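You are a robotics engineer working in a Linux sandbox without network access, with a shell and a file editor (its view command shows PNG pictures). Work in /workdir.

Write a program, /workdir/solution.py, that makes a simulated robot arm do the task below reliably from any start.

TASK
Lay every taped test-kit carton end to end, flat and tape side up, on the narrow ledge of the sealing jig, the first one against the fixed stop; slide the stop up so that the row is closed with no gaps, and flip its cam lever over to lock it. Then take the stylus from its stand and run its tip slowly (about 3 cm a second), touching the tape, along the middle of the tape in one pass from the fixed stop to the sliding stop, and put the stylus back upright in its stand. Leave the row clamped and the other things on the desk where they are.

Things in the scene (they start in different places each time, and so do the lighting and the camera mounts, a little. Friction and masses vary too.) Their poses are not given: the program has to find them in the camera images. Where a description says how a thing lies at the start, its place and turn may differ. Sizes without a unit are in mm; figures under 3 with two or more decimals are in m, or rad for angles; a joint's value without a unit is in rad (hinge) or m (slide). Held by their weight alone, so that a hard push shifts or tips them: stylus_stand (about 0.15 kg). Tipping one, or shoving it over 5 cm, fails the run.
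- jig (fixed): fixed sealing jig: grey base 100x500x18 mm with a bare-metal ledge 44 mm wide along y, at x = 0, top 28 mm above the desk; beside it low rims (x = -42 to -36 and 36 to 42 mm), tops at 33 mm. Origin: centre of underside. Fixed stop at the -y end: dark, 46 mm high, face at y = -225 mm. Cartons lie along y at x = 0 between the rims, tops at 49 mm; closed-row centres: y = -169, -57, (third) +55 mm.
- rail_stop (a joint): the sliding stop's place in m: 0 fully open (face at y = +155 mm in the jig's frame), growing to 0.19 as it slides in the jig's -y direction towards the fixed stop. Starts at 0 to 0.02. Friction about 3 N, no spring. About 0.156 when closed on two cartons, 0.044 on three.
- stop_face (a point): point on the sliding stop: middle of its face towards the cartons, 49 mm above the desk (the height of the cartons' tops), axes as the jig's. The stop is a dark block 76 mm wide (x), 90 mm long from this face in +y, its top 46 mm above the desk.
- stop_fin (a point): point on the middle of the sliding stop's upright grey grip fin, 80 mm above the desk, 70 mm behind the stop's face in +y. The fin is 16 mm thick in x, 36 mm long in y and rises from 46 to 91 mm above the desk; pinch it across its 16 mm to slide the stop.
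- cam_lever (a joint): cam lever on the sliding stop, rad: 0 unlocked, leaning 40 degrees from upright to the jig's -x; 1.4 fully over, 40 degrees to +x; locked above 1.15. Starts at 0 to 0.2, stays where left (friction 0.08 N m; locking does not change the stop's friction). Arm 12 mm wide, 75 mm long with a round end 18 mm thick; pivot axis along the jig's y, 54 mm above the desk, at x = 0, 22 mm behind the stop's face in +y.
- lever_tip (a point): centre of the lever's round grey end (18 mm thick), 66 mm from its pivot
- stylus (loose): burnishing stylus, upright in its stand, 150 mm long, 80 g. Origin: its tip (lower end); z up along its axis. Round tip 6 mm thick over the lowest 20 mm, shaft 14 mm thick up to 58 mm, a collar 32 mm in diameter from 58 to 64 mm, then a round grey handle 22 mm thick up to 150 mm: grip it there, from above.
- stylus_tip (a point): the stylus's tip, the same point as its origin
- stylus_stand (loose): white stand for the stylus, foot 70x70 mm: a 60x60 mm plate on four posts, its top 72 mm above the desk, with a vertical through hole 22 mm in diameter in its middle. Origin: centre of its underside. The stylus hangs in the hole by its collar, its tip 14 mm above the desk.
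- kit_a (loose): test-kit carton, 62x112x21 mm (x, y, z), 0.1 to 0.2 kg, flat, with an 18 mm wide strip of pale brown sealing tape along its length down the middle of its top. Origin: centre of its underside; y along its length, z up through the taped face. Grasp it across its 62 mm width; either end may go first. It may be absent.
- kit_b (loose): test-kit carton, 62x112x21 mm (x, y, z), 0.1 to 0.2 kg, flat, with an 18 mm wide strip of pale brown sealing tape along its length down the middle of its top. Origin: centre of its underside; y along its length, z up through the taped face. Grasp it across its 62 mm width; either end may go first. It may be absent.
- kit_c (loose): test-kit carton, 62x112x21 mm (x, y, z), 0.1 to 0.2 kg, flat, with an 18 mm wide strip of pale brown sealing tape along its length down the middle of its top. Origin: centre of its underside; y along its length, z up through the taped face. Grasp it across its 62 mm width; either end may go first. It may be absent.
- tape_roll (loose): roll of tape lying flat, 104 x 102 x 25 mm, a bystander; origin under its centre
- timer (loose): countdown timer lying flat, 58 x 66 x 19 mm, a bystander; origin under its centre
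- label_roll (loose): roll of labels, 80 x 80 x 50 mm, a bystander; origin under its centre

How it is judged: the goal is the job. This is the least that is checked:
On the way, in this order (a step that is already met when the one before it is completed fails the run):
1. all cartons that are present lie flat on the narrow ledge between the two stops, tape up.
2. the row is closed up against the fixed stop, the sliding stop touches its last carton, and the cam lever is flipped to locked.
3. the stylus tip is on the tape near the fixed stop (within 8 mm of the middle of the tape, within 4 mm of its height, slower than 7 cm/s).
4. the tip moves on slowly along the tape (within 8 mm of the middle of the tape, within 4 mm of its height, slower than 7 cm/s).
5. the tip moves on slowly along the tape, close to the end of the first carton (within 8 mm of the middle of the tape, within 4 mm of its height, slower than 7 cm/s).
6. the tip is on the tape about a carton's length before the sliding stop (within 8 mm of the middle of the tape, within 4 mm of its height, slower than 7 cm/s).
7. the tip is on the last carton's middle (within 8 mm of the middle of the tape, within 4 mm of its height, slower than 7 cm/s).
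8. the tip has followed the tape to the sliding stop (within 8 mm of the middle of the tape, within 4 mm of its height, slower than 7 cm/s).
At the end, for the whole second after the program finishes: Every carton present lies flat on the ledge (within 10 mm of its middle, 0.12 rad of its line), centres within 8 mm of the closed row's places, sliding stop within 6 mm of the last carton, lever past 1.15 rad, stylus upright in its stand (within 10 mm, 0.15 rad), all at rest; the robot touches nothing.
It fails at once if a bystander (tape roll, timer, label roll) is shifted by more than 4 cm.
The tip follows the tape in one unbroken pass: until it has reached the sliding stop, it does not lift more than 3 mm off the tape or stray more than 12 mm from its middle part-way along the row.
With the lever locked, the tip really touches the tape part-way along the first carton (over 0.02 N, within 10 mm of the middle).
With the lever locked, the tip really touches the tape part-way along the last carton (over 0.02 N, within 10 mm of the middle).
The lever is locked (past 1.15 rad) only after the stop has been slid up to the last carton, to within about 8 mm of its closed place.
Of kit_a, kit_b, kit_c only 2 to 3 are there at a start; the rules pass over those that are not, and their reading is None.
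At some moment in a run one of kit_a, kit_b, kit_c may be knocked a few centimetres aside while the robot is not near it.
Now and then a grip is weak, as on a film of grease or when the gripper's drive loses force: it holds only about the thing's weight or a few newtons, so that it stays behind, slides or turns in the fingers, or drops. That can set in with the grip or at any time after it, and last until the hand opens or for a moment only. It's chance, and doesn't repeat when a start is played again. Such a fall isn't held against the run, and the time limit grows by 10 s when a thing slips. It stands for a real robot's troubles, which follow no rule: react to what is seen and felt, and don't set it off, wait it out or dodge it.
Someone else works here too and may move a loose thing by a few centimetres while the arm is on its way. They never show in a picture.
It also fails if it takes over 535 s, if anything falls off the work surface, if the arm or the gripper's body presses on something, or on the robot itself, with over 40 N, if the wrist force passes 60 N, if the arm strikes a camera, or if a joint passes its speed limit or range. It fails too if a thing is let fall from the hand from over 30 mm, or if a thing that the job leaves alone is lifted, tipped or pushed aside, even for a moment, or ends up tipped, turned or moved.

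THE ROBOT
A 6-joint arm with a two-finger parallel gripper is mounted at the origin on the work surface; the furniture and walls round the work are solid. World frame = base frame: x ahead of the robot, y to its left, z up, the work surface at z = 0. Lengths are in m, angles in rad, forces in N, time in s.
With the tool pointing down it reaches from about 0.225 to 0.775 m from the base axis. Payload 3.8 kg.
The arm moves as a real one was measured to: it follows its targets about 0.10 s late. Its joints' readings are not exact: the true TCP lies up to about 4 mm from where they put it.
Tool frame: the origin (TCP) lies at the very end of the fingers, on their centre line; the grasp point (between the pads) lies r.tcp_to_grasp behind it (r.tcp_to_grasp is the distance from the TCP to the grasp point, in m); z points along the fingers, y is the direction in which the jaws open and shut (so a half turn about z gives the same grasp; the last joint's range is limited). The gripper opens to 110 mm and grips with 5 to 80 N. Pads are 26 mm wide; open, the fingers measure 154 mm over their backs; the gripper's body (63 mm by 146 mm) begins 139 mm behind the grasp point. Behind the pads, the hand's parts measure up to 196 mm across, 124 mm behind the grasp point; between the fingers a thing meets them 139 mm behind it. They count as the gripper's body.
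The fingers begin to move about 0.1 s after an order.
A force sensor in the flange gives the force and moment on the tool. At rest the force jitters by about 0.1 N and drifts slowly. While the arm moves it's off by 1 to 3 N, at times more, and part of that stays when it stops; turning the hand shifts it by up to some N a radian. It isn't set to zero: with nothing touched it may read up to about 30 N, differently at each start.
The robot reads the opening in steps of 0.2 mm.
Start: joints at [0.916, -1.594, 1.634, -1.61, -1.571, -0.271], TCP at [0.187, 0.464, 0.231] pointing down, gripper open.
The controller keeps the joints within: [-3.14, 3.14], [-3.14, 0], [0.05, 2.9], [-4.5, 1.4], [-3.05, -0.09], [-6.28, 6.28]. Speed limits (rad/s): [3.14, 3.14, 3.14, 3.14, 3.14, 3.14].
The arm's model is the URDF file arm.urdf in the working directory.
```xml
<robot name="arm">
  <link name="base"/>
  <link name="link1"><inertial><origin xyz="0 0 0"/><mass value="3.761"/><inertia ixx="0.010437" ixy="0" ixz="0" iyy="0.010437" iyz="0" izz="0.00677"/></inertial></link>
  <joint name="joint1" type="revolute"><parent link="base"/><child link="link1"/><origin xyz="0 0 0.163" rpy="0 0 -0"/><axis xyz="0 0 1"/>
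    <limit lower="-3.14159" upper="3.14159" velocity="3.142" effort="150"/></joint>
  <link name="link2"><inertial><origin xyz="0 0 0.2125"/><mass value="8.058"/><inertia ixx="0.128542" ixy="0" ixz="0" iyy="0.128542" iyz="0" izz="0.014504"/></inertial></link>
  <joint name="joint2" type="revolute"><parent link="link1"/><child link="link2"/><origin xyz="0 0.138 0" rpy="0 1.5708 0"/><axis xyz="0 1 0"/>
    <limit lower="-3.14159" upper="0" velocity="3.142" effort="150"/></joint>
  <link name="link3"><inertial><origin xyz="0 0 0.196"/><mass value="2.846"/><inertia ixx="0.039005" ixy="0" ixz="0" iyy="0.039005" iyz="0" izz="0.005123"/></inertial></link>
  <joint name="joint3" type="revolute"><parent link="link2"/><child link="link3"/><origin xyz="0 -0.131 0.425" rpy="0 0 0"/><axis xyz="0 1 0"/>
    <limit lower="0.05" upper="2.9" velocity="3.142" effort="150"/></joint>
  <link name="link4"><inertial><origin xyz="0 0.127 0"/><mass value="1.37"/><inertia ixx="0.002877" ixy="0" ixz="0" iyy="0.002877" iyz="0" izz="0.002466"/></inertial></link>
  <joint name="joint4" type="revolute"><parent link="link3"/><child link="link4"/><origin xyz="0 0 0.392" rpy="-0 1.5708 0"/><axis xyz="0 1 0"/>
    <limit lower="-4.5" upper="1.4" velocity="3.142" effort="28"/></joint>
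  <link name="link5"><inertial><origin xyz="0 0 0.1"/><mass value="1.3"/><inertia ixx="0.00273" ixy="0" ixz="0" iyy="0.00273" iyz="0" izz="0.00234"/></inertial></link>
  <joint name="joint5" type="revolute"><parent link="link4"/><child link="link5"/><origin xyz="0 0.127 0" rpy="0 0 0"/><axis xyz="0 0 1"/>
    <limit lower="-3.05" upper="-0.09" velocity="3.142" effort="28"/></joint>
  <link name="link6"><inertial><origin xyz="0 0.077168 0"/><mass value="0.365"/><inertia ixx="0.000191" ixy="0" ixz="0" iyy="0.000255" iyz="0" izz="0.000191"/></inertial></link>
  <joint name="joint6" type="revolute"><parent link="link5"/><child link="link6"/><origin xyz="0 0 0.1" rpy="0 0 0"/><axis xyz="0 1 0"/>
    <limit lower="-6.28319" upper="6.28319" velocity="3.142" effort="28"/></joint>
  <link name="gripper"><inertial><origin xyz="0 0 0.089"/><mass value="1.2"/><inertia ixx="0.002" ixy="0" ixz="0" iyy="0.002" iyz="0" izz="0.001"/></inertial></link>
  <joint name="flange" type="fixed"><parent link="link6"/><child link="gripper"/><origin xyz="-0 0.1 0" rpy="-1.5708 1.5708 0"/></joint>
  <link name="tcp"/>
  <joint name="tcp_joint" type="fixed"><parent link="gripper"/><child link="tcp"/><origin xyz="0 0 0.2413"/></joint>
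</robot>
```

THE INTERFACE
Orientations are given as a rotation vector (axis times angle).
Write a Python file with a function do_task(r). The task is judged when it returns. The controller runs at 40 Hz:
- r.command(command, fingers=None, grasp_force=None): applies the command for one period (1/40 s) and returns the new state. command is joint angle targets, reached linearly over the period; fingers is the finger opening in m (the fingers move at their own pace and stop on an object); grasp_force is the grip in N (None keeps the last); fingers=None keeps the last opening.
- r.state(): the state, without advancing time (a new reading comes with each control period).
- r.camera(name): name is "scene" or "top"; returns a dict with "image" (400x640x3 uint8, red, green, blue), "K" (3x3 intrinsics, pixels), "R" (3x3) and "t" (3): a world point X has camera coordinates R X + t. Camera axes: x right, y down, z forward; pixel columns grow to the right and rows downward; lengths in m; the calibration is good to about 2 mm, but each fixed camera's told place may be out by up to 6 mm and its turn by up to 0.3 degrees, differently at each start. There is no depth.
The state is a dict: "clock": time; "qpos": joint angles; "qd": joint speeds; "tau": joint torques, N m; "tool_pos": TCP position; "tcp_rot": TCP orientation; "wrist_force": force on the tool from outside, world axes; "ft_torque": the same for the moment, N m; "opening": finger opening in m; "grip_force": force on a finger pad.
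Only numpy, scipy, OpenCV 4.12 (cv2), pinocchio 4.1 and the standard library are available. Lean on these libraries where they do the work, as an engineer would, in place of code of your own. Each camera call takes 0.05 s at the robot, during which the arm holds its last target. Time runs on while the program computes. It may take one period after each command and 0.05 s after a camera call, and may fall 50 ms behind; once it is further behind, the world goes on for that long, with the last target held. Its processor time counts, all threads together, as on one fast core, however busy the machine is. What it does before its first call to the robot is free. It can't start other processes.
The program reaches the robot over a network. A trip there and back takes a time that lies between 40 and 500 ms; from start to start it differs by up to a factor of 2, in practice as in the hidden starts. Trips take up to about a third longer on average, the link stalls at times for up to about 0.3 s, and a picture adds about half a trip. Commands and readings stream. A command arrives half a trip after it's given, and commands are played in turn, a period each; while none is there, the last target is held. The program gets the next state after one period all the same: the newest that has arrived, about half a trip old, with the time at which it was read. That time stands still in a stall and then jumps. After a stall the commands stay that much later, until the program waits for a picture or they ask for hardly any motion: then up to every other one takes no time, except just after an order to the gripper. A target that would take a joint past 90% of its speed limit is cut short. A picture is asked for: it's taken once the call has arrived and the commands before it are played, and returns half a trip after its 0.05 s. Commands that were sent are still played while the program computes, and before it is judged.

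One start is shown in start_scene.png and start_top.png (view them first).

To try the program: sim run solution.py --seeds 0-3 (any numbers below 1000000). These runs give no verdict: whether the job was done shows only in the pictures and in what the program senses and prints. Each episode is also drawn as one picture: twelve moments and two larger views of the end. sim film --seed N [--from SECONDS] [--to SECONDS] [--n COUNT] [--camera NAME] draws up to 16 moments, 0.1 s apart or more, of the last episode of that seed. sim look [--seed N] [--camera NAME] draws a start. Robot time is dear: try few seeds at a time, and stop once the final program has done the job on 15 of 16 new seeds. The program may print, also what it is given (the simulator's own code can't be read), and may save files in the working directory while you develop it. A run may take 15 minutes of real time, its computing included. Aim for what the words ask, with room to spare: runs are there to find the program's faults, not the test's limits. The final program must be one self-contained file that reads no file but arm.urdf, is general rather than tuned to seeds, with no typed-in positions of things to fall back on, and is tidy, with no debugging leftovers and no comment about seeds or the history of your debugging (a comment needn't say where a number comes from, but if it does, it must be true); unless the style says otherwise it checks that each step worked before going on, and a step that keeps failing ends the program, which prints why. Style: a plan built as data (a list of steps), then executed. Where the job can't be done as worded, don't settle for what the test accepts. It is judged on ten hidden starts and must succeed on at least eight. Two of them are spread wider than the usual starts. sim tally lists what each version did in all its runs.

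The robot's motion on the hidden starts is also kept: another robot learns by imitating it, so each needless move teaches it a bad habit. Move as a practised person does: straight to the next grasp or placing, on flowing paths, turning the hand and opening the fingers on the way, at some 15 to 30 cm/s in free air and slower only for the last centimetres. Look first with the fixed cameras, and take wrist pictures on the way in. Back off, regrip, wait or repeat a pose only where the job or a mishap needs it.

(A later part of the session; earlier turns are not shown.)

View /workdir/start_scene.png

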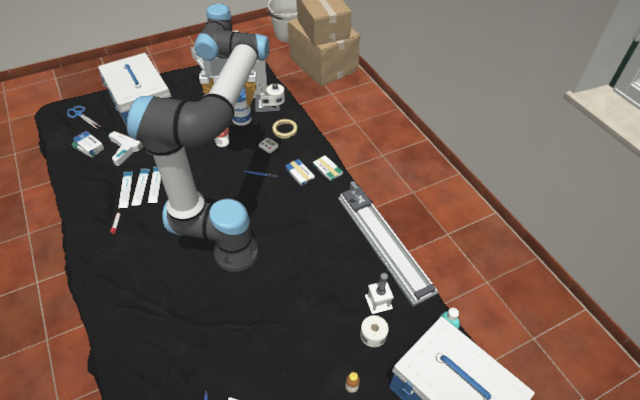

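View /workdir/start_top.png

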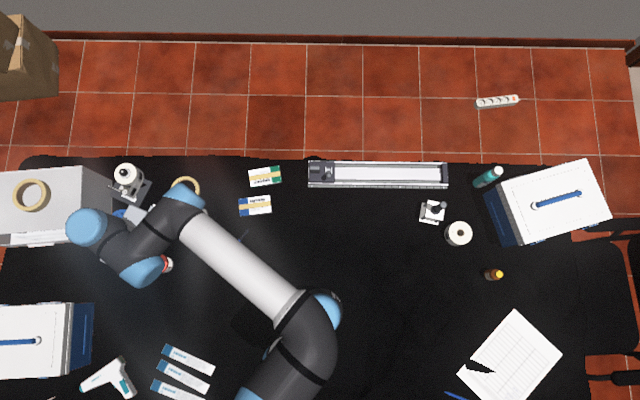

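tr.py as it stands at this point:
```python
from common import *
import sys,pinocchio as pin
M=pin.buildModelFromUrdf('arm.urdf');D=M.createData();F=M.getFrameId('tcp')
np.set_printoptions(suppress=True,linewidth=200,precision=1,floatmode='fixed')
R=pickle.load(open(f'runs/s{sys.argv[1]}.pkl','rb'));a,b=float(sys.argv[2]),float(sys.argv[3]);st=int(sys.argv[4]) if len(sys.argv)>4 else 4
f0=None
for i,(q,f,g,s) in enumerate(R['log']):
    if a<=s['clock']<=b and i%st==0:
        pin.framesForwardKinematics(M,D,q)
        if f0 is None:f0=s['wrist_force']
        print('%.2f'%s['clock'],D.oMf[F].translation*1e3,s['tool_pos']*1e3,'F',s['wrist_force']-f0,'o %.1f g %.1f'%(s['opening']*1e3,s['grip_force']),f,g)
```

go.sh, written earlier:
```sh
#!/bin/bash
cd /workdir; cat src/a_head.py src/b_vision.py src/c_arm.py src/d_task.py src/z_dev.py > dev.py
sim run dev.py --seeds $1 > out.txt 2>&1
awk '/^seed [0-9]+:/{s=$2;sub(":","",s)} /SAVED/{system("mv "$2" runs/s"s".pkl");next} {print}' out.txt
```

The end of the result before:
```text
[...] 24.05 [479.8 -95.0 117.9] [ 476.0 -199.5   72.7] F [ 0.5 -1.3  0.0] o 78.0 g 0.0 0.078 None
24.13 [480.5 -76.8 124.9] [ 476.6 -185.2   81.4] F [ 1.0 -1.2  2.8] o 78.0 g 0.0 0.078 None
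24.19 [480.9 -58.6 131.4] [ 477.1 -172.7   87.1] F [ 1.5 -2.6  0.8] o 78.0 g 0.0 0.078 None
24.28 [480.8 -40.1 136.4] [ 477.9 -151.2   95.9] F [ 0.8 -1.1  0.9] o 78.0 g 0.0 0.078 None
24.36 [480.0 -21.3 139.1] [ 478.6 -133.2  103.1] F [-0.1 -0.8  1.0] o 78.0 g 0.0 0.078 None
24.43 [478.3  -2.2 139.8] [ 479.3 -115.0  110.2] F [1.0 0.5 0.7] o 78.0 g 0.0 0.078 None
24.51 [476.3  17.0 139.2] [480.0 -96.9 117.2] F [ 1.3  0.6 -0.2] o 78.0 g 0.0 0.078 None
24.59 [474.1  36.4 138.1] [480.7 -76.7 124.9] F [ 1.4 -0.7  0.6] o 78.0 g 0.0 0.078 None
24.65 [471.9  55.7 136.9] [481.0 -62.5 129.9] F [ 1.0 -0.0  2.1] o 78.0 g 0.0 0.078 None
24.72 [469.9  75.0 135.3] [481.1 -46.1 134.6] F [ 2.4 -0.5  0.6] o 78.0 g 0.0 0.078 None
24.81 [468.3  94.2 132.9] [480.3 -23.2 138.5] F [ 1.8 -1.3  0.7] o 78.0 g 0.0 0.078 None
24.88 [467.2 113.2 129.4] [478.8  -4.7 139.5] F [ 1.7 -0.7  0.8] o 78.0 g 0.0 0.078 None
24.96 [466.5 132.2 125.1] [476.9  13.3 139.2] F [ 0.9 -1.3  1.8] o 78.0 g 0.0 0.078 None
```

```bash
cd /workdir; ./go.sh 10,15,18-21 | grep -v 'hover \[\|ball\|handle\|stand score\| survey\|    fingers'
```

```text
seed 10: ran (60.8 s, 0.72 s of it while the program computed)
  peaks (forces smoothed over 0.04 s; joint_speed as a share of its limit): {'wrist_N': 19.97, 'joint_speed': 0.57}; upsets: ['kit_b knocked at 25.2 s']
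  printed:
       3.2 fingers [  374.9   300.7    65.  -2001.2] [10.3 13.7  0. ]
       9.1 held [ 481.2 -348.9   62.  3081.7] [-4.5 -9.1  0.   0. ] [1000.   657.2] False
      15.3 fingers [  441.6   408.4    65.  -2526.1] [10.4 10.2  0. ]
      15.3 row [   0.3 -168. ]
      21.2 held [ 487.9 -236.1   62.  3081.7] [ 0.1 -7.8  0.   0. ] [999.8 733. ] False
      21.2 row [   0.4 -167. ]
      25.8 fingers [ 503.6   27.3  106.  3081.7] [7.3 6.1 0. ]
      25.8 row [   1.3 -168.     4.9  -56. ]
      31.6 stop [ 488.1 -124.8   61.  3081.7] [ 487.7 -125.7   60.8 3081.7] [ 487.9 -130.7   61.  3081.7] False
      35.0 lever [ 559.3 -177.4   96.5 3081.7] [ 560.6 -177.4  101.8 3081.7] [ 568.2 -177.9  102.3 3081.7]
      37.2 row [   0.6 -171.     3.9  -59. ]
      37.2 clamp -3.0 -1.0 True
      37.8 fingers [  317.3  -366.1   184.  -1630.7] [5.1 5.1 0. ]
      37.8 stand [ 317.3 -366.1    0.   201.3] [ 317.2 -366.2    0.   198.1]
      40.3 touch [ 472.7 -410.2  155.  4652.5] None [ 312.  -371.3  128.9 4652.5] True
    40.3 s, set the tip on the tape: the grip on the stylus has gone weak
      45.0 touch [ 472.7 -410.2  155.  4652.5] [ 472.7 -410.2  155.2 4652.5] [ 472.7 -410.2  153.7 4652.5] False
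      52.5 stroked -0.1 False [2.2 2.5 3.  3.5 3.9]
      54.2 stand [ 317.2 -366.2    0.   198.1] [ 316.9 -366.2    0.   201.5]
      54.2 lean 10.0
      58.2 stand [ 316.9 -366.2    0.   201.5] [ 317.1 -366.1    0.   200.2]
      58.8 row [   0.6 -171.     3.8  -59. ]
      58.8 clamp -3.0 -1.0 True
    The row is clamped and burnished, and the stylus is back in its stand.
seed 15: ran (73.86 s, 0.66 s of it while the program computed)
  peaks (forces smoothed over 0.04 s; joint_speed as a share of its limit): {'wrist_N': 18.94, 'joint_speed': 0.26}; upsets: ['kit_c knocked at 46.1 s']
  printed:
       3.7 fingers [ 458.2  196.5   65.  2835.9] [5.8 0.2 0. ]
       9.4 held [ 470.  -319.3   62.  3063.7] [-4.1 -3.9  0.   0. ] [1000.   607.1] False
      15.1 fingers [  351.5   287.     65.  -2901.3] [7.6 2.  0. ]
      15.1 row [   0.2 -168. ]
      20.6 held [ 478.8 -206.7   62.  3063.7] [ 0.9 -3.5  0.   0. ] [999.9 731.1] False
      20.6 row [   0.2 -167. ]
      26.2 fingers [ 467.3  374.9   65.  3136.5] [ 6.6 -1.4  0. ]
      26.2 row [   0.3 -168.     0.2  -56. ]
      31.7 held [ 487.5  -95.    62.  3063.8] [ 0.5 -6.5  0.   0. ] [999.7 767.9] False
      31.7 row [   0.3 -167.     0.2  -55. ]
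      36.1 fingers [ 499.8   61.4  106.  3063.8] [ 5.  -0.9  0. ]
      36.1 row [   0.3 -168.     0.2  -56.     0.5   56. ]
      40.8 stop [ 491.7   23.4   61.  3063.8] [ 491.4   19.7   61.  3063.8] [ 491.    14.6   61.  3063.8] False
      44.3 lever [ 561.9  -30.3   96.5 3063.8] [ 563.6  -30.4  101.9 3063.8] [ 570.6  -31.   102.3 3063.8]
      46.9 row [   0.7 -171.    -0.2  -59.    -0.5   53. ]
      46.9 clamp 109.0 111.0 True
      47.6 fingers [ 279.3 -344.2  184.  1493. ] [ 2.6 -0.5  0. ]
      47.6 stand [ 279.3 -344.2    0.  1481.8] [ 279.2 -344.5    0.  1482.3]
      53.5 touch [ 464.6 -374.8  155.  1493. ] [ 464.6 -374.8  154.4 1493. ] [ 464.6 -374.8  153.  1493. ] False
      64.7 stroked -0.2 False [1.9 2.2 2.9 3.6 4.2]
      66.9 stand [ 279.2 -344.5    0.  1482.3] [ 279.2 -344.7    0.  1480.7]
      66.9 lean 0.0
      71.0 stand [ 279.2 -344.7    0.  1480.7] [ 279.3 -344.4    0.  1482.8]
      71.7 row [   0.7 -171.    -0.   -59.    -0.5   53. ]
      71.7 clamp 109.0 111.0 True
    The row is clamped and burnished, and the stylus is back in its stand.
seed 18: ran (92.24 s, 1.27 s of it while the program computed)
  peaks (forces smoothed over 0.04 s; joint_speed as a share of its limit): {'wrist_N': 20.06, 'joint_speed': 0.57}; upsets: ['kit_b was moved 35 mm at 3.3 s', 'kit_b knocked at 18.7 s']
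  printed:
       3.5 fingers [ 425.1  236.3   65.  2106.6] [ 7.9 -1.9  0. ]
    7.8 s, lay carton 1: the carton slipped from the fingers
       8.7 fingers [ 456.7  253.6   65.  2099.8] [ 8.6 -1.2  0. ]
      14.6 held [ 468.4 -325.6   62.  3070.8] [-2.8 -2.5  0.   0. ] [997.6 619.4] False
      20.5 fingers [ 381.7  323.9   65.  2013.5] [ 8.7 -0.9  0. ]
      20.5 row [  -0.1 -168. ]
    21.1 s, pick up carton 2: the carton is not where it was
      21.8 row bad 2.4 -22.9 31.3 1000.0
      21.8 count [  -0.1 -168. ]
      25.2 row bad 2.0 -19.3 32.1 1000.0
      25.2 row bad 5.5 -56.3 17.5 1000.0
      25.2 count [  -0.1 -168. ] [  378.8   316.1     9.  -1138.3]
      27.7 fingers [ 378.8  316.1   74.  2003.3] [ 8.6 -0.3  0. ]
      27.7 grasp [0. 0. 9.] -1000.0
    38.1 s, pick up carton 2: the fingers did not close on the carton
      39.1 row bad 2.3 -22.4 31.0 1000.0
      39.1 count [  -0.1 -168. ] [ 382.9  317.9    0.  1999. ]
      39.8 fingers [ 378.8  316.    75.  2003.3] [ 8.8 -0.2  0. ]
      39.8 row [  -0.1 -168. ]
      39.8 grasp [ -0. -24.   9.] -9.5
      53.1 held [ 476.5 -212.9   62.  3070.8] [ 0.4 -2.7  0.   0. ] [997.7 928.5] False
      53.1 row [  -0.2 -167. ]
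      57.7 fingers [ 495.4   54.4  106.  3070.9] [ 6.4 -3.8  0. ]
      57.7 row [  -0.4 -168.     0.4  -56. ]
      64.0 stop [ 478.3  -92.1   61.  3070.9] [ 478.3  -93.2   60.9 3070.9] [ 477.9  -98.3   61.  3070.9] False
      67.6 lever [ 548.4 -145.5   96.5 3070.9] [ 551.4 -145.6  101.8 3070.9] [ 558.1 -146.2  102.3 3070.9]
      69.7 row [   0. -169.   -0.  -57.]
      69.7 clamp -2.0 -1.0 True
      70.3 fingers [  340.2  -308.9   184.  -1641.5] [ 4.5 -3.1  0. ]
      70.3 stand [ 340.1 -308.9    0.    42.5] [ 339.9 -309.     0.    48.5]
      76.1 touch [ 459.1 -378.6  155.  4641.6] [ 459.1 -378.6  154.6 4641.6] [ 459.1 -378.6  153.2 4641.6] False
      83.5 stroked -0.1 False [2.3 2.5 3.  3.5 3.7]
      85.1 stand [ 339.9 -309.     0.    48.5] [ 339.5 -309.2    0.    55.4]
      85.1 lean 0.0
      89.4 stand [ 339.5 -309.2    0.    55.4] [ 339.9 -309.1    0.    45.8]
      90.0 row [   0. -169.   -0.  -57.]
      90.0 clamp -2.0 -1.0 True
    The row is clamped and burnished, and the stylus is back in its stand.
seed 19: ran (76.37 s, 0.68 s of it while the program computed)
  peaks (forces smoothed over 0.04 s; joint_speed as a share of its limit): {'wrist_N': 21.58, 'joint_speed': 0.55}; upsets: ['kit_c knocked at 13.6 s']
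  printed:
       4.0 fingers [  441.2   210.4    65.  -3025.3] [-9.8 -2.   0. ]
      10.0 held [ 453.1 -312.3   62.  3075. ] [-0.2  0.6  0.   0. ] [1000.   658.5] False
      15.8 fingers [ 353.5  251.4   65.  3012.9] [-10.   -5.1   0. ]
      15.8 row [   0. -168.]
      21.4 held [ 460.6 -199.6   62.  3075. ] [-0.1 -2.1  0.   0. ] [999.9 709.8] False
      21.4 row [   0. -167.]
      27.4 fingers [  315.3   395.2    65.  -2215.4] [-9.6 -1.6  0. ]
      27.4 row [   0.1 -168.     0.2  -56. ]
      33.2 held [ 468.   -87.9   62.  3075. ] [-0.1 -1.   0.   0. ] [998.3 735.5] False
      33.2 row [   0.1 -167.     0.2  -55. ]
      37.7 fingers [ 477.6   53.8  106.  3075. ] [-10.1  -3.2   0. ]
      37.7 row [   0.1 -168.    -0.1  -56.     0.4   56. ]
      43.0 stop [ 486.2   33.    61.  3075. ] [ 486.2   30.4   61.  3075. ] [ 485.7   25.4   61.  3075. ] False
      47.0 lever [ 556.3  -19.8   96.5 3075. ] [ 558.6  -19.9  101.8 3075. ] [ 565.1  -20.4  102.3 3075. ]
      49.2 row [   0.  -169.    -1.   -57.    -0.2   55. ]
      49.2 clamp 110.0 111.0 True
      50.1 fingers [  329.   -293.7   184.  -1637.4] [-9.1 -1.5  0. ]
      50.1 stand [ 328.9 -293.7    0.    31.1] [ 328.8 -293.9    0.    22.8]
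      55.5 touch [ 459.4 -366.7  155.  4645.8] [ 459.4 -366.7  157.  4645.8] [ 459.4 -366.7  155.6 4645.8] False
      66.8 stroked -0.1 False [1.9 2.3 2.9 3.7 4.1]
      68.7 stand [ 328.8 -293.9    0.    22.8] [ 328.7 -294.2    0.    19.4]
      68.7 lean 0.0
      73.0 stand [ 328.7 -294.2    0.    19.4] [ 328.8 -294.     0.    22.6]
      73.9 row [   0.  -169.    -1.1  -57.    -0.2   55. ]
      73.9 clamp 110.0 111.0 True
    The row is clamped and burnished, and the stylus is back in its stand.
seed 20: ran (60.04 s, 0.65 s of it while the program computed)
  peaks (forces smoothed over 0.04 s; joint_speed as a share of its limit): {'wrist_N': 19.65, 'joint_speed': 0.59}; upsets: ['kit_a was moved 26 mm at 2.8 s']
  printed:
       3.5 fingers [  414.3   222.5    65.  -2400. ] [ 7.5 -1.3  0. ]
       9.5 held [  476.7  -335.5    62.  -3140.9] [-2.8 -2.8  0.   0. ] [1000.   572.5] False
      15.5 fingers [  440.1   390.5    65.  -2448.1] [ 7.1 -3.6  0. ]
      15.5 row [   0.3 -168. ]
      21.6 held [  476.6  -222.5    62.  -3140.9] [ 0.6 -2.8  0.   0. ] [1000.   671.9] False
      21.6 row [   0.3 -168. ]
      26.2 fingers [  476.6    38.4   106.  -3140.8] [ 6.2 -3.9  0. ]
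      26.2 row [   0.3 -169.     0.1  -57. ]
      31.9 stop [ 470.8 -100.8   61.  3142.3] [ 471.2  -98.3   61.  3142.3] [ 470.9 -103.7   61.  3142.3] False
      35.4 lever [ 544.7 -148.9   96.5 3142.3] [ 548.1 -148.8  101.8 3142.3] [ 554.9 -148.9  102.3 3142.3]
      37.5 row [   2.1 -168.     0.8  -56. ]
      37.5 clamp -0.0 -1.0 True
      38.2 fingers [  314.4  -303.5   184.  -1570. ] [ 4.3 -3.1  0. ]
      38.2 stand [ 314.4 -303.5    0.   282.1] [ 314.4 -303.4    0.   282.2]
      44.2 touch [ 474.2 -387.4  155.  4713.1] [ 474.3 -387.5  154.3 4713.1] [ 474.2 -387.4  152.6 4713.1] False
      51.6 stroked -0.1 False [1.8 2.2 2.8 3.5 4. ]
      53.2 stand [ 314.4 -303.4    0.   282.2] [ 314.1 -303.5    0.   288.8]
      53.2 lean -30.0
      57.3 stand [ 314.1 -303.5    0.   288.8] [ 314.4 -303.4    0.   282.1]
      58.0 row [   2.1 -168.     0.8  -56. ]
      58.0 clamp -0.0 -1.0 True
    The row is clamped and burnished, and the stylus is back in its stand.
seed 21: ran (71.51 s, 0.53 s of it while the program computed)
  peaks (forces smoothed over 0.04 s; joint_speed as a share of its limit): {'wrist_N': 21.74, 'joint_speed': 0.57}; upsets: ['kit_a knocked at 45.2 s']
  printed:
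       3.5 fingers [  449.3   181.3    65.  -1996.3] [ 8.6 12.6  0. ]
       9.1 held [ 477.9 -323.5   62.  3074. ] [-1.6 -6.1  0.   0. ] [1000.   665.2] False
      14.9 fingers [ 418.7  336.6   65.  3000.7] [ 9.1 11.9  0. ]
      14.9 row [   0.2 -168. ]
      20.5 held [ 485.5 -210.8   62.  3073.9] [ 0.2 -7.4  0.   0. ] [999.9 753.6] False
      20.5 row [   0.3 -167. ]
      26.3 fingers [  298.8   377.9    65.  -2966.6] [ 7.3 12.   0. ]
      26.3 row [   0.2 -167.     0.2  -55. ]
      31.7 held [ 493.2  -98.1   62.  3074. ] [ 0.4 -8.4  0.   0. ] [999.4 809.6] False
      31.7 row [   0.3 -167.     0.3  -55. ]
      36.1 fingers [ 503.7   56.5  106.  3074. ] [8.1 8.9 0. ]
      36.1 row [   0.3 -167.     0.4  -55.     0.3   57. ]
      40.2 stop [ 492.7    9.6   61.  3074. ] [ 492.2    9.7   60.8 3074. ] [ 492.4    4.4   61.  3074. ] False
      43.5 lever [ 563.1  -43.6   96.5 3074. ] [ 564.4  -43.6  101.8 3074. ] [ 571.3  -44.2  102.3 3074. ]
      45.7 row [   0.  -169.    -0.7  -57.    -0.5   55. ]
      45.7 clamp 112.0 111.0 True
      46.3 fingers [  351.   -269.2   184.  -1638.4] [5.8 6.2 0. ]
      46.3 stand [ 351.  -269.3    0.  1335.3] [ 351.  -269.2    0.  1336.1]
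      51.8 touch [ 467.2 -386.1  155.  4644.8] [ 467.2 -386.1  154.7 4644.8] [ 467.2 -386.1  153.2 4644.8] False
      63.0 stroked -0.3 False [1.6 1.9 3.  3.6 3.8]
      64.7 stand [ 351.  -269.2    0.  1336.1] [ 350.9 -269.5    0.  1335.5]
      64.7 lean -10.0
      68.8 stand [ 350.9 -269.5    0.  1335.5] [ 351.  -269.3    0.  1334.7]
      69.4 row [   0.  -169.    -0.7  -57.    -0.4   55. ]
      69.4 clamp 112.0 111.0 True
    The row is clamped and burnished, and the stylus is back in its stand.
6 run
```

```bash
cd /workdir; sed -n '/^seed 18/,/^seed 19/p' out.txt | head -40; sim film --seed 18 --from 17 --to 50 --n 16; cat show.py t_ov.py
```

```text
seed 18: ran (92.24 s, 1.27 s of it while the program computed)
  peaks (forces smoothed over 0.04 s; joint_speed as a share of its limit): {'wrist_N': 20.06, 'joint_speed': 0.57}; upsets: ['kit_b was moved 35 mm at 3.3 s', 'kit_b knocked at 18.7 s']
  printed:
       0.5     stand score 660.4
       0.5 survey [ 479.9 -164.1    0.   -70.7] 149.0 [ 340.1 -308.9    0.    42.5] [ 425.1  236.3    0.  2106.6] [ 381.6  323.9    0.  2011.5]
       3.5     fingers 877.2 732.5
       3.5 fingers [ 425.1  236.3   65.  2106.6] [ 7.9 -1.9  0. ]
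       3.5 row []
       3.5 hover [ 425.1  236.3    0.  2106.6] [ 456.7  253.6    0.  2099.8]
       3.5 grasp [0. 0. 9.] 4.0
    7.8 s, lay carton 1: the carton slipped from the fingers
       8.7     fingers 894.5 755.9
       8.7 fingers [ 456.7  253.6   65.  2099.8] [ 8.6 -1.2  0. ]
       8.7 row []
       8.7 hover [ 456.7  253.6    0.  2099.8] [ 454.3  253.7    0.  2082.8]
       8.7 grasp [0. 0. 9.] 4.0
      14.6 held [ 468.4 -325.6   62.  3070.8] [-2.8 -2.5  0.   0. ] [997.6 619.4] False
      14.6 row []
      20.5     fingers 856.9 798.7
      20.5 fingers [ 381.7  323.9   65.  2013.5] [ 8.7 -0.9  0. ]
      20.5 row [  -0.1 -168. ]
      20.5 hover [ 381.7  323.9    0.  2013.5] None
    21.1 s, pick up carton 2: the carton is not where it was
      21.8 row bad 2.4 -22.9 31.3 1000.0
      21.8 count [  -0.1 -168. ]
      25.2 row bad 2.0 -19.3 32.1 1000.0
      25.2 row bad 5.5 -56.3 17.5 1000.0
      25.2 count [  -0.1 -168. ] [  378.8   316.1     9.  -1138.3]
      27.7     fingers 857.2 764.1
      27.7 fingers [ 378.8  316.1   74.  2003.3] [ 8.6 -0.3  0. ]
      27.7 grasp [0. 0. 9.] -1000.0
    38.1 s, pick up carton 2: the fingers did not close on the carton
      39.1 row bad 2.3 -22.4 31.0 1000.0
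      39.1 count [  -0.1 -168. ] [ 382.9  317.9    0.  1999. ]
      39.8     fingers 869.7 786.8
      39.8 fingers [ 378.8  316.    75.  2003.3] [ 8.8 -0.2  0. ]
      39.8 row [  -0.1 -168. ]
      39.8 hover [ 382.9  317.9    0.  1999. ] [ 383.   317.9    0.  1996.7]
      39.8 grasp [ -0. -24.   9.] -9.5
      53.1 held [ 476.5 -212.9   62.  3070.8] [ 0.4 -2.7  0.   0. ] [997.7 928.5] False
picture: /workdir/pics/part_1_18.png
from common import *
import sys,pinocchio as pin
R=pickle.load(open(f'runs/s{sys.argv[1]}.pkl','rb'));ims=[]
sel=[int(a) for a in sys.argv[2:]] or range(len(R['pics']))
for i in sel:
    n,c,s,k=R['pics'][i]
    im=ortho(c,0.049,0.2,0.6,-0.45,0.52,0.0015).copy();cv2.putText(im,f"{i} {n} {s['clock']:.1f}",(5,15),0,.5,(255,255,0));ims.append(im)
while len(ims)%3:ims.append(ims[0]*0)
save('z0.png',np.vstack([np.hstack(ims[i:i+3]) for i in range(0,len(ims),3)]))
from common import *
exec(open('src/a_head.py').read()+open('src/b_vision.py').read())
def crop(pic,raw,P,edges,w=32,h=24,k=10):
    u=pic.project(np.array(P)).astype(int);o=u-[w,h]
    im=cv2.resize(raw[o[1]:o[1]+2*h,o[0]:o[0]+2*w],None,fx=k,fy=k,interpolation=cv2.INTER_CUBIC)
    for e in edges:
        a=((pic.project(e)-o+.5)*k).astype(int);cv2.line(im,a[0].tolist(),a[1].tolist(),(255,0,0))
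    return im
if __name__=='__main__':
  rows=[]
  for s in (0,6,15,23):
    d=load(s);sc=Picture(d['scene'],d['state']);j=find_jig(sc);f=find_stop(sc,j,.12)
    E=[place(j,grid([x],[-.25,.25],[z])) for x,z in((-.022,.028),(.022,.028),(-.05,0),(-.039,.033),(.039,.033))]+[place(j,grid([-.038,.038],[y],[z])) for y,z in ((-.225,.046),(f,.028),(f+.09,.046),(-.25,0))]
    st=find_stand(sc,DESK);print([np.round(x*1e3) for x in st])
    st=min(st,key=lambda p:np.linalg.norm(p[:2]-[.32,-.3]));st=sc.refine(at_height(st,0),rectangle(.06,.06,.072))
    E2=list(place(st,rectangle(.06,.06,.072)))+list(place(st,rectangle(.07,.07,.0)))+list(place(st,sc.outline(st,np.vstack([ring(.016,.072),ring(.016,.078)]))))+list(place(st,sc.outline(st,np.vstack([ring(.011,.078),ring(.011,.164)]))))
    rows.append(np.hstack([crop(sc,d['scene']['image'],place(j,(0,-.2,.03)),E),crop(sc,d['scene']['image'],place(j,(0,.18,.05)),E),crop(sc,d['scene']['image'],place(st,(0,0,.07)),E2)]))
  save('z0.png',np.vstack(rows))
```

View /workdir/pics/part_1_18.png

```bash
cd /workdir; cat > crop.py <<'E'
from t_ov import *
import sys
R=pickle.load(open(f'runs/s{sys.argv[1]}.pkl','rb'));P=np.array([float(v) for v in sys.argv[2].split(',')])/1e3;ims=[]
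for i in sys.argv[3:]:
    n,c,s,k=R['pics'][int(i)];im=crop(Picture(c,s),c['image'],P,[],w=50,h=40,k=5).copy();cv2.putText(im,f"{i} {n} {s['clock']:.1f}",(5,15),0,.5,(255,255,0));ims.append(im)
while len(ims)%3:ims.append(ims[0]*0)
save('z0.png',np.vstack([np.hstack(ims[i:i+3]) for i in range(0,len(ims),3)]))
E
python3 crop.py 18 382,320,20 0 1 4 5 6 7 8 9 10 11 12; python3 tr.py 18 28 40 12
```

View /workdir/z0.png

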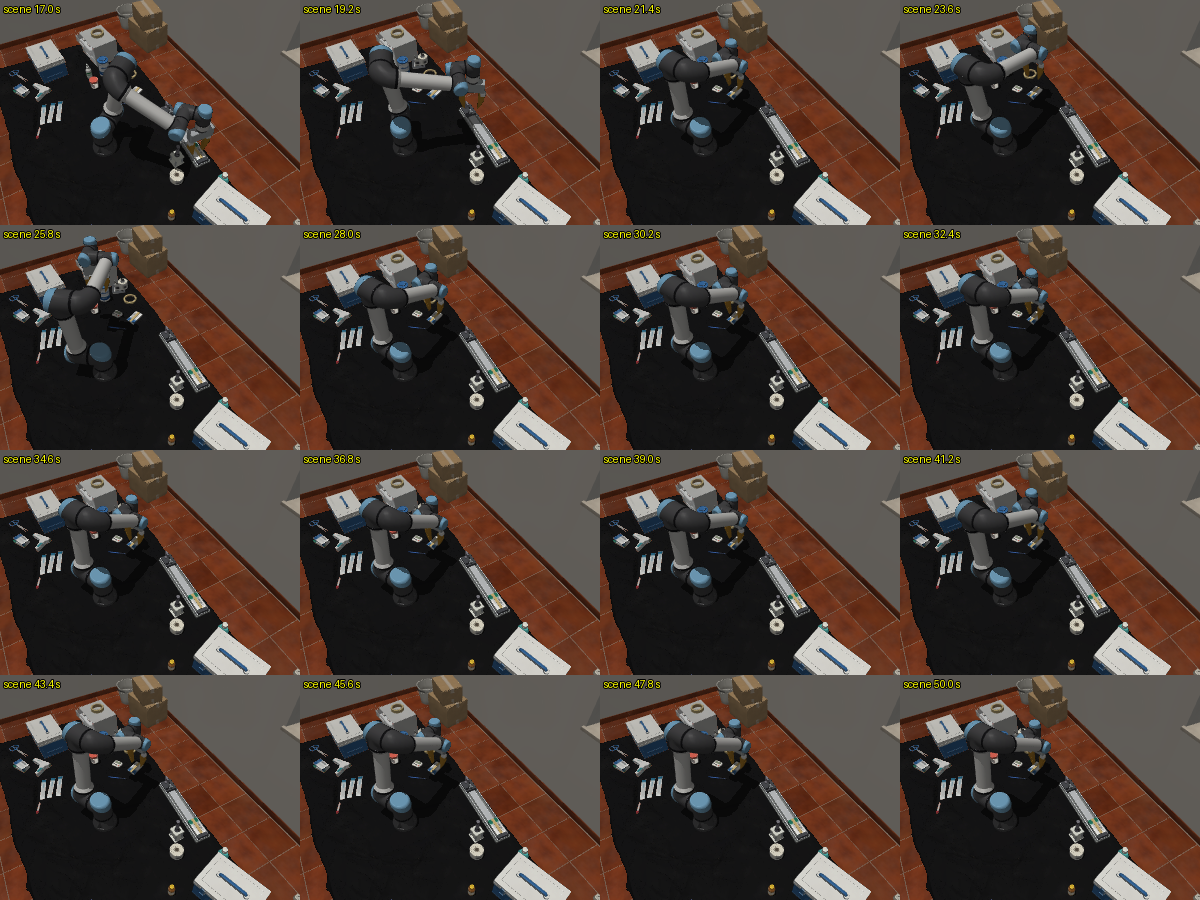

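```text
28.57 [370.2 316.9  69.0] [370.1 317.0  74.0] F [0.0 0.0 0.0] o 78.0 g 0.0 None None
28.86 [370.2 316.4  46.9] [370.2 317.0  73.7] F [-0.3 -0.0 -0.0] o 78.0 g 0.0 None None
29.16 [370.2 316.4  44.5] [370.3 316.7  58.3] F [ 1.0 -0.5  0.1] o 78.0 g 0.0 None None
29.47 [370.2 316.4  43.4] [370.2 316.3  45.2] F [ 0.7 -0.3 -0.3] o 78.0 g 0.0 None None
29.76 [370.2 316.4  42.2] [370.2 316.4  44.0] F [ 0.5 -0.2 -0.0] o 78.0 g 0.0 None None
30.05 [370.2 316.4  41.1] [370.2 316.4  42.9] F [ 1.0 -0.5 -0.5] o 78.0 g 0.0 None None
30.37 [370.2 316.4  40.0] [370.2 316.4  41.7] F [ 0.3 -0.3 -0.1] o 78.0 g 0.0 None None
30.67 [370.2 316.4  38.8] [370.2 316.4  40.6] F [ 0.6 -0.1 -0.1] o 78.0 g 0.0 None None
30.97 [370.2 316.4  37.7] [370.2 316.4  39.4] F [ 0.2 -0.5 -0.2] o 78.0 g 0.0 None None
31.27 [370.2 316.4  36.5] [370.2 316.4  38.3] F [ 0.3 -0.6  0.2] o 78.0 g 0.0 None None
31.57 [370.2 316.4  35.4] [370.2 316.4  37.2] F [ 0.5 -0.6  0.3] o 78.0 g 0.0 None None
31.87 [370.2 316.4  34.3] [370.2 316.4  36.0] F [-0.2 -0.3  0.6] o 78.0 g 0.0 None None
32.17 [370.2 316.4  33.1] [370.2 316.4  34.9] F [0.1 0.2 0.7] o 78.0 g 0.0 None None
32.47 [370.2 316.4  32.0] [370.2 316.4  33.8] F [-0.1  0.4  0.0] o 78.0 g 0.0 None None
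32.77 [370.2 316.4  30.9] [370.2 316.4  32.6] F [0.2 0.7 0.3] o 78.0 g 0.0 None None
33.07 [370.2 316.4  29.7] [370.2 316.4  31.5] F [0.3 0.2 0.4] o 78.0 g 0.0 None None
33.37 [370.2 316.4  28.6] [370.2 316.4  30.4] F [ 0.2 -0.4  0.3] o 78.0 g 0.0 None None
33.67 [370.2 316.4  27.4] [370.2 316.4  29.2] F [ 0.5  0.0 -0.2] o 78.0 g 0.0 None None
33.97 [370.2 316.4  26.3] [370.2 316.4  28.1] F [ 0.2 -0.1  0.6] o 78.0 g 0.0 None None
34.27 [370.2 316.4  25.2] [370.2 316.4  26.9] F [ 0.3 -0.6  0.8] o 78.0 g 0.0 None None
34.56 [370.2 316.4  24.0] [370.2 316.4  25.8] F [ 0.3 -0.4  0.8] o 78.0 g 0.0 None None
34.87 [370.2 316.4  22.9] [370.2 316.4  24.7] F [-0.4 -0.6  0.5] o 78.0 g 0.0 None None
35.16 [370.2 316.4  21.8] [370.2 316.4  23.6] F [ 0.1 -0.6  0.3] o 78.0 g 0.0 None None
35.46 [370.2 316.4  20.6] [370.2 316.4  22.4] F [ 0.5 -0.9  0.8] o 78.0 g 0.0 None None
35.76 [370.2 316.4  19.5] [370.2 316.4  21.3] F [ 0.5 -0.3  0.1] o 78.0 g 0.0 None None
36.07 [370.2 316.4  18.4] [370.2 316.4  20.1] F [ 0.8 -0.1  0.6] o 78.0 g 0.0 None None
36.36 [370.2 316.4  18.0] [370.2 316.4  19.0] F [ 0.1 -0.6  0.5] o 78.0 g 0.0 None None
36.67 [370.2 316.4  18.0] [370.2 316.4  18.1] F [-0.1 -0.3  0.5] o 78.0 g 0.0 None None
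36.96 [370.2 316.4  18.0] [370.2 316.4  18.0] F [ 0.0 -0.2  0.8] o 78.0 g 0.0 None None
37.27 [370.2 316.4  18.0] [370.2 316.4  18.0] F [-0.2 -0.5  0.6] o 78.0 g 0.0 0.0 35.0
37.56 [370.2 316.4  18.0] [370.2 316.5  18.0] F [-0.6  0.3  0.9] o 61.1 g 2.1 0.0 35.0
37.86 [370.2 316.4  18.0] [370.7 316.6  18.4] F [-0.2 -0.6  6.3] o 0.4 g 3.2 0.0 35.0
38.17 [370.2 316.4  18.1] [370.7 316.6  18.4] F [-0.4 -0.5  6.0] o 0.4 g 3.2 0.078 None
38.45 [370.2 316.4  34.8] [370.7 316.6  18.4] F [-0.5 -0.6  6.3] o 12.0 g 3.2 0.078 None
38.77 [370.2 316.4  69.0] [370.1 316.3  21.2] F [ 0.7 -0.6 -1.2] o 77.6 g 0.0 0.078 None
39.06 [370.2 316.4  75.0] [370.3 316.4  50.4] F [ 1.6 -0.8 -0.9] o 78.0 g 0.0 None None
```

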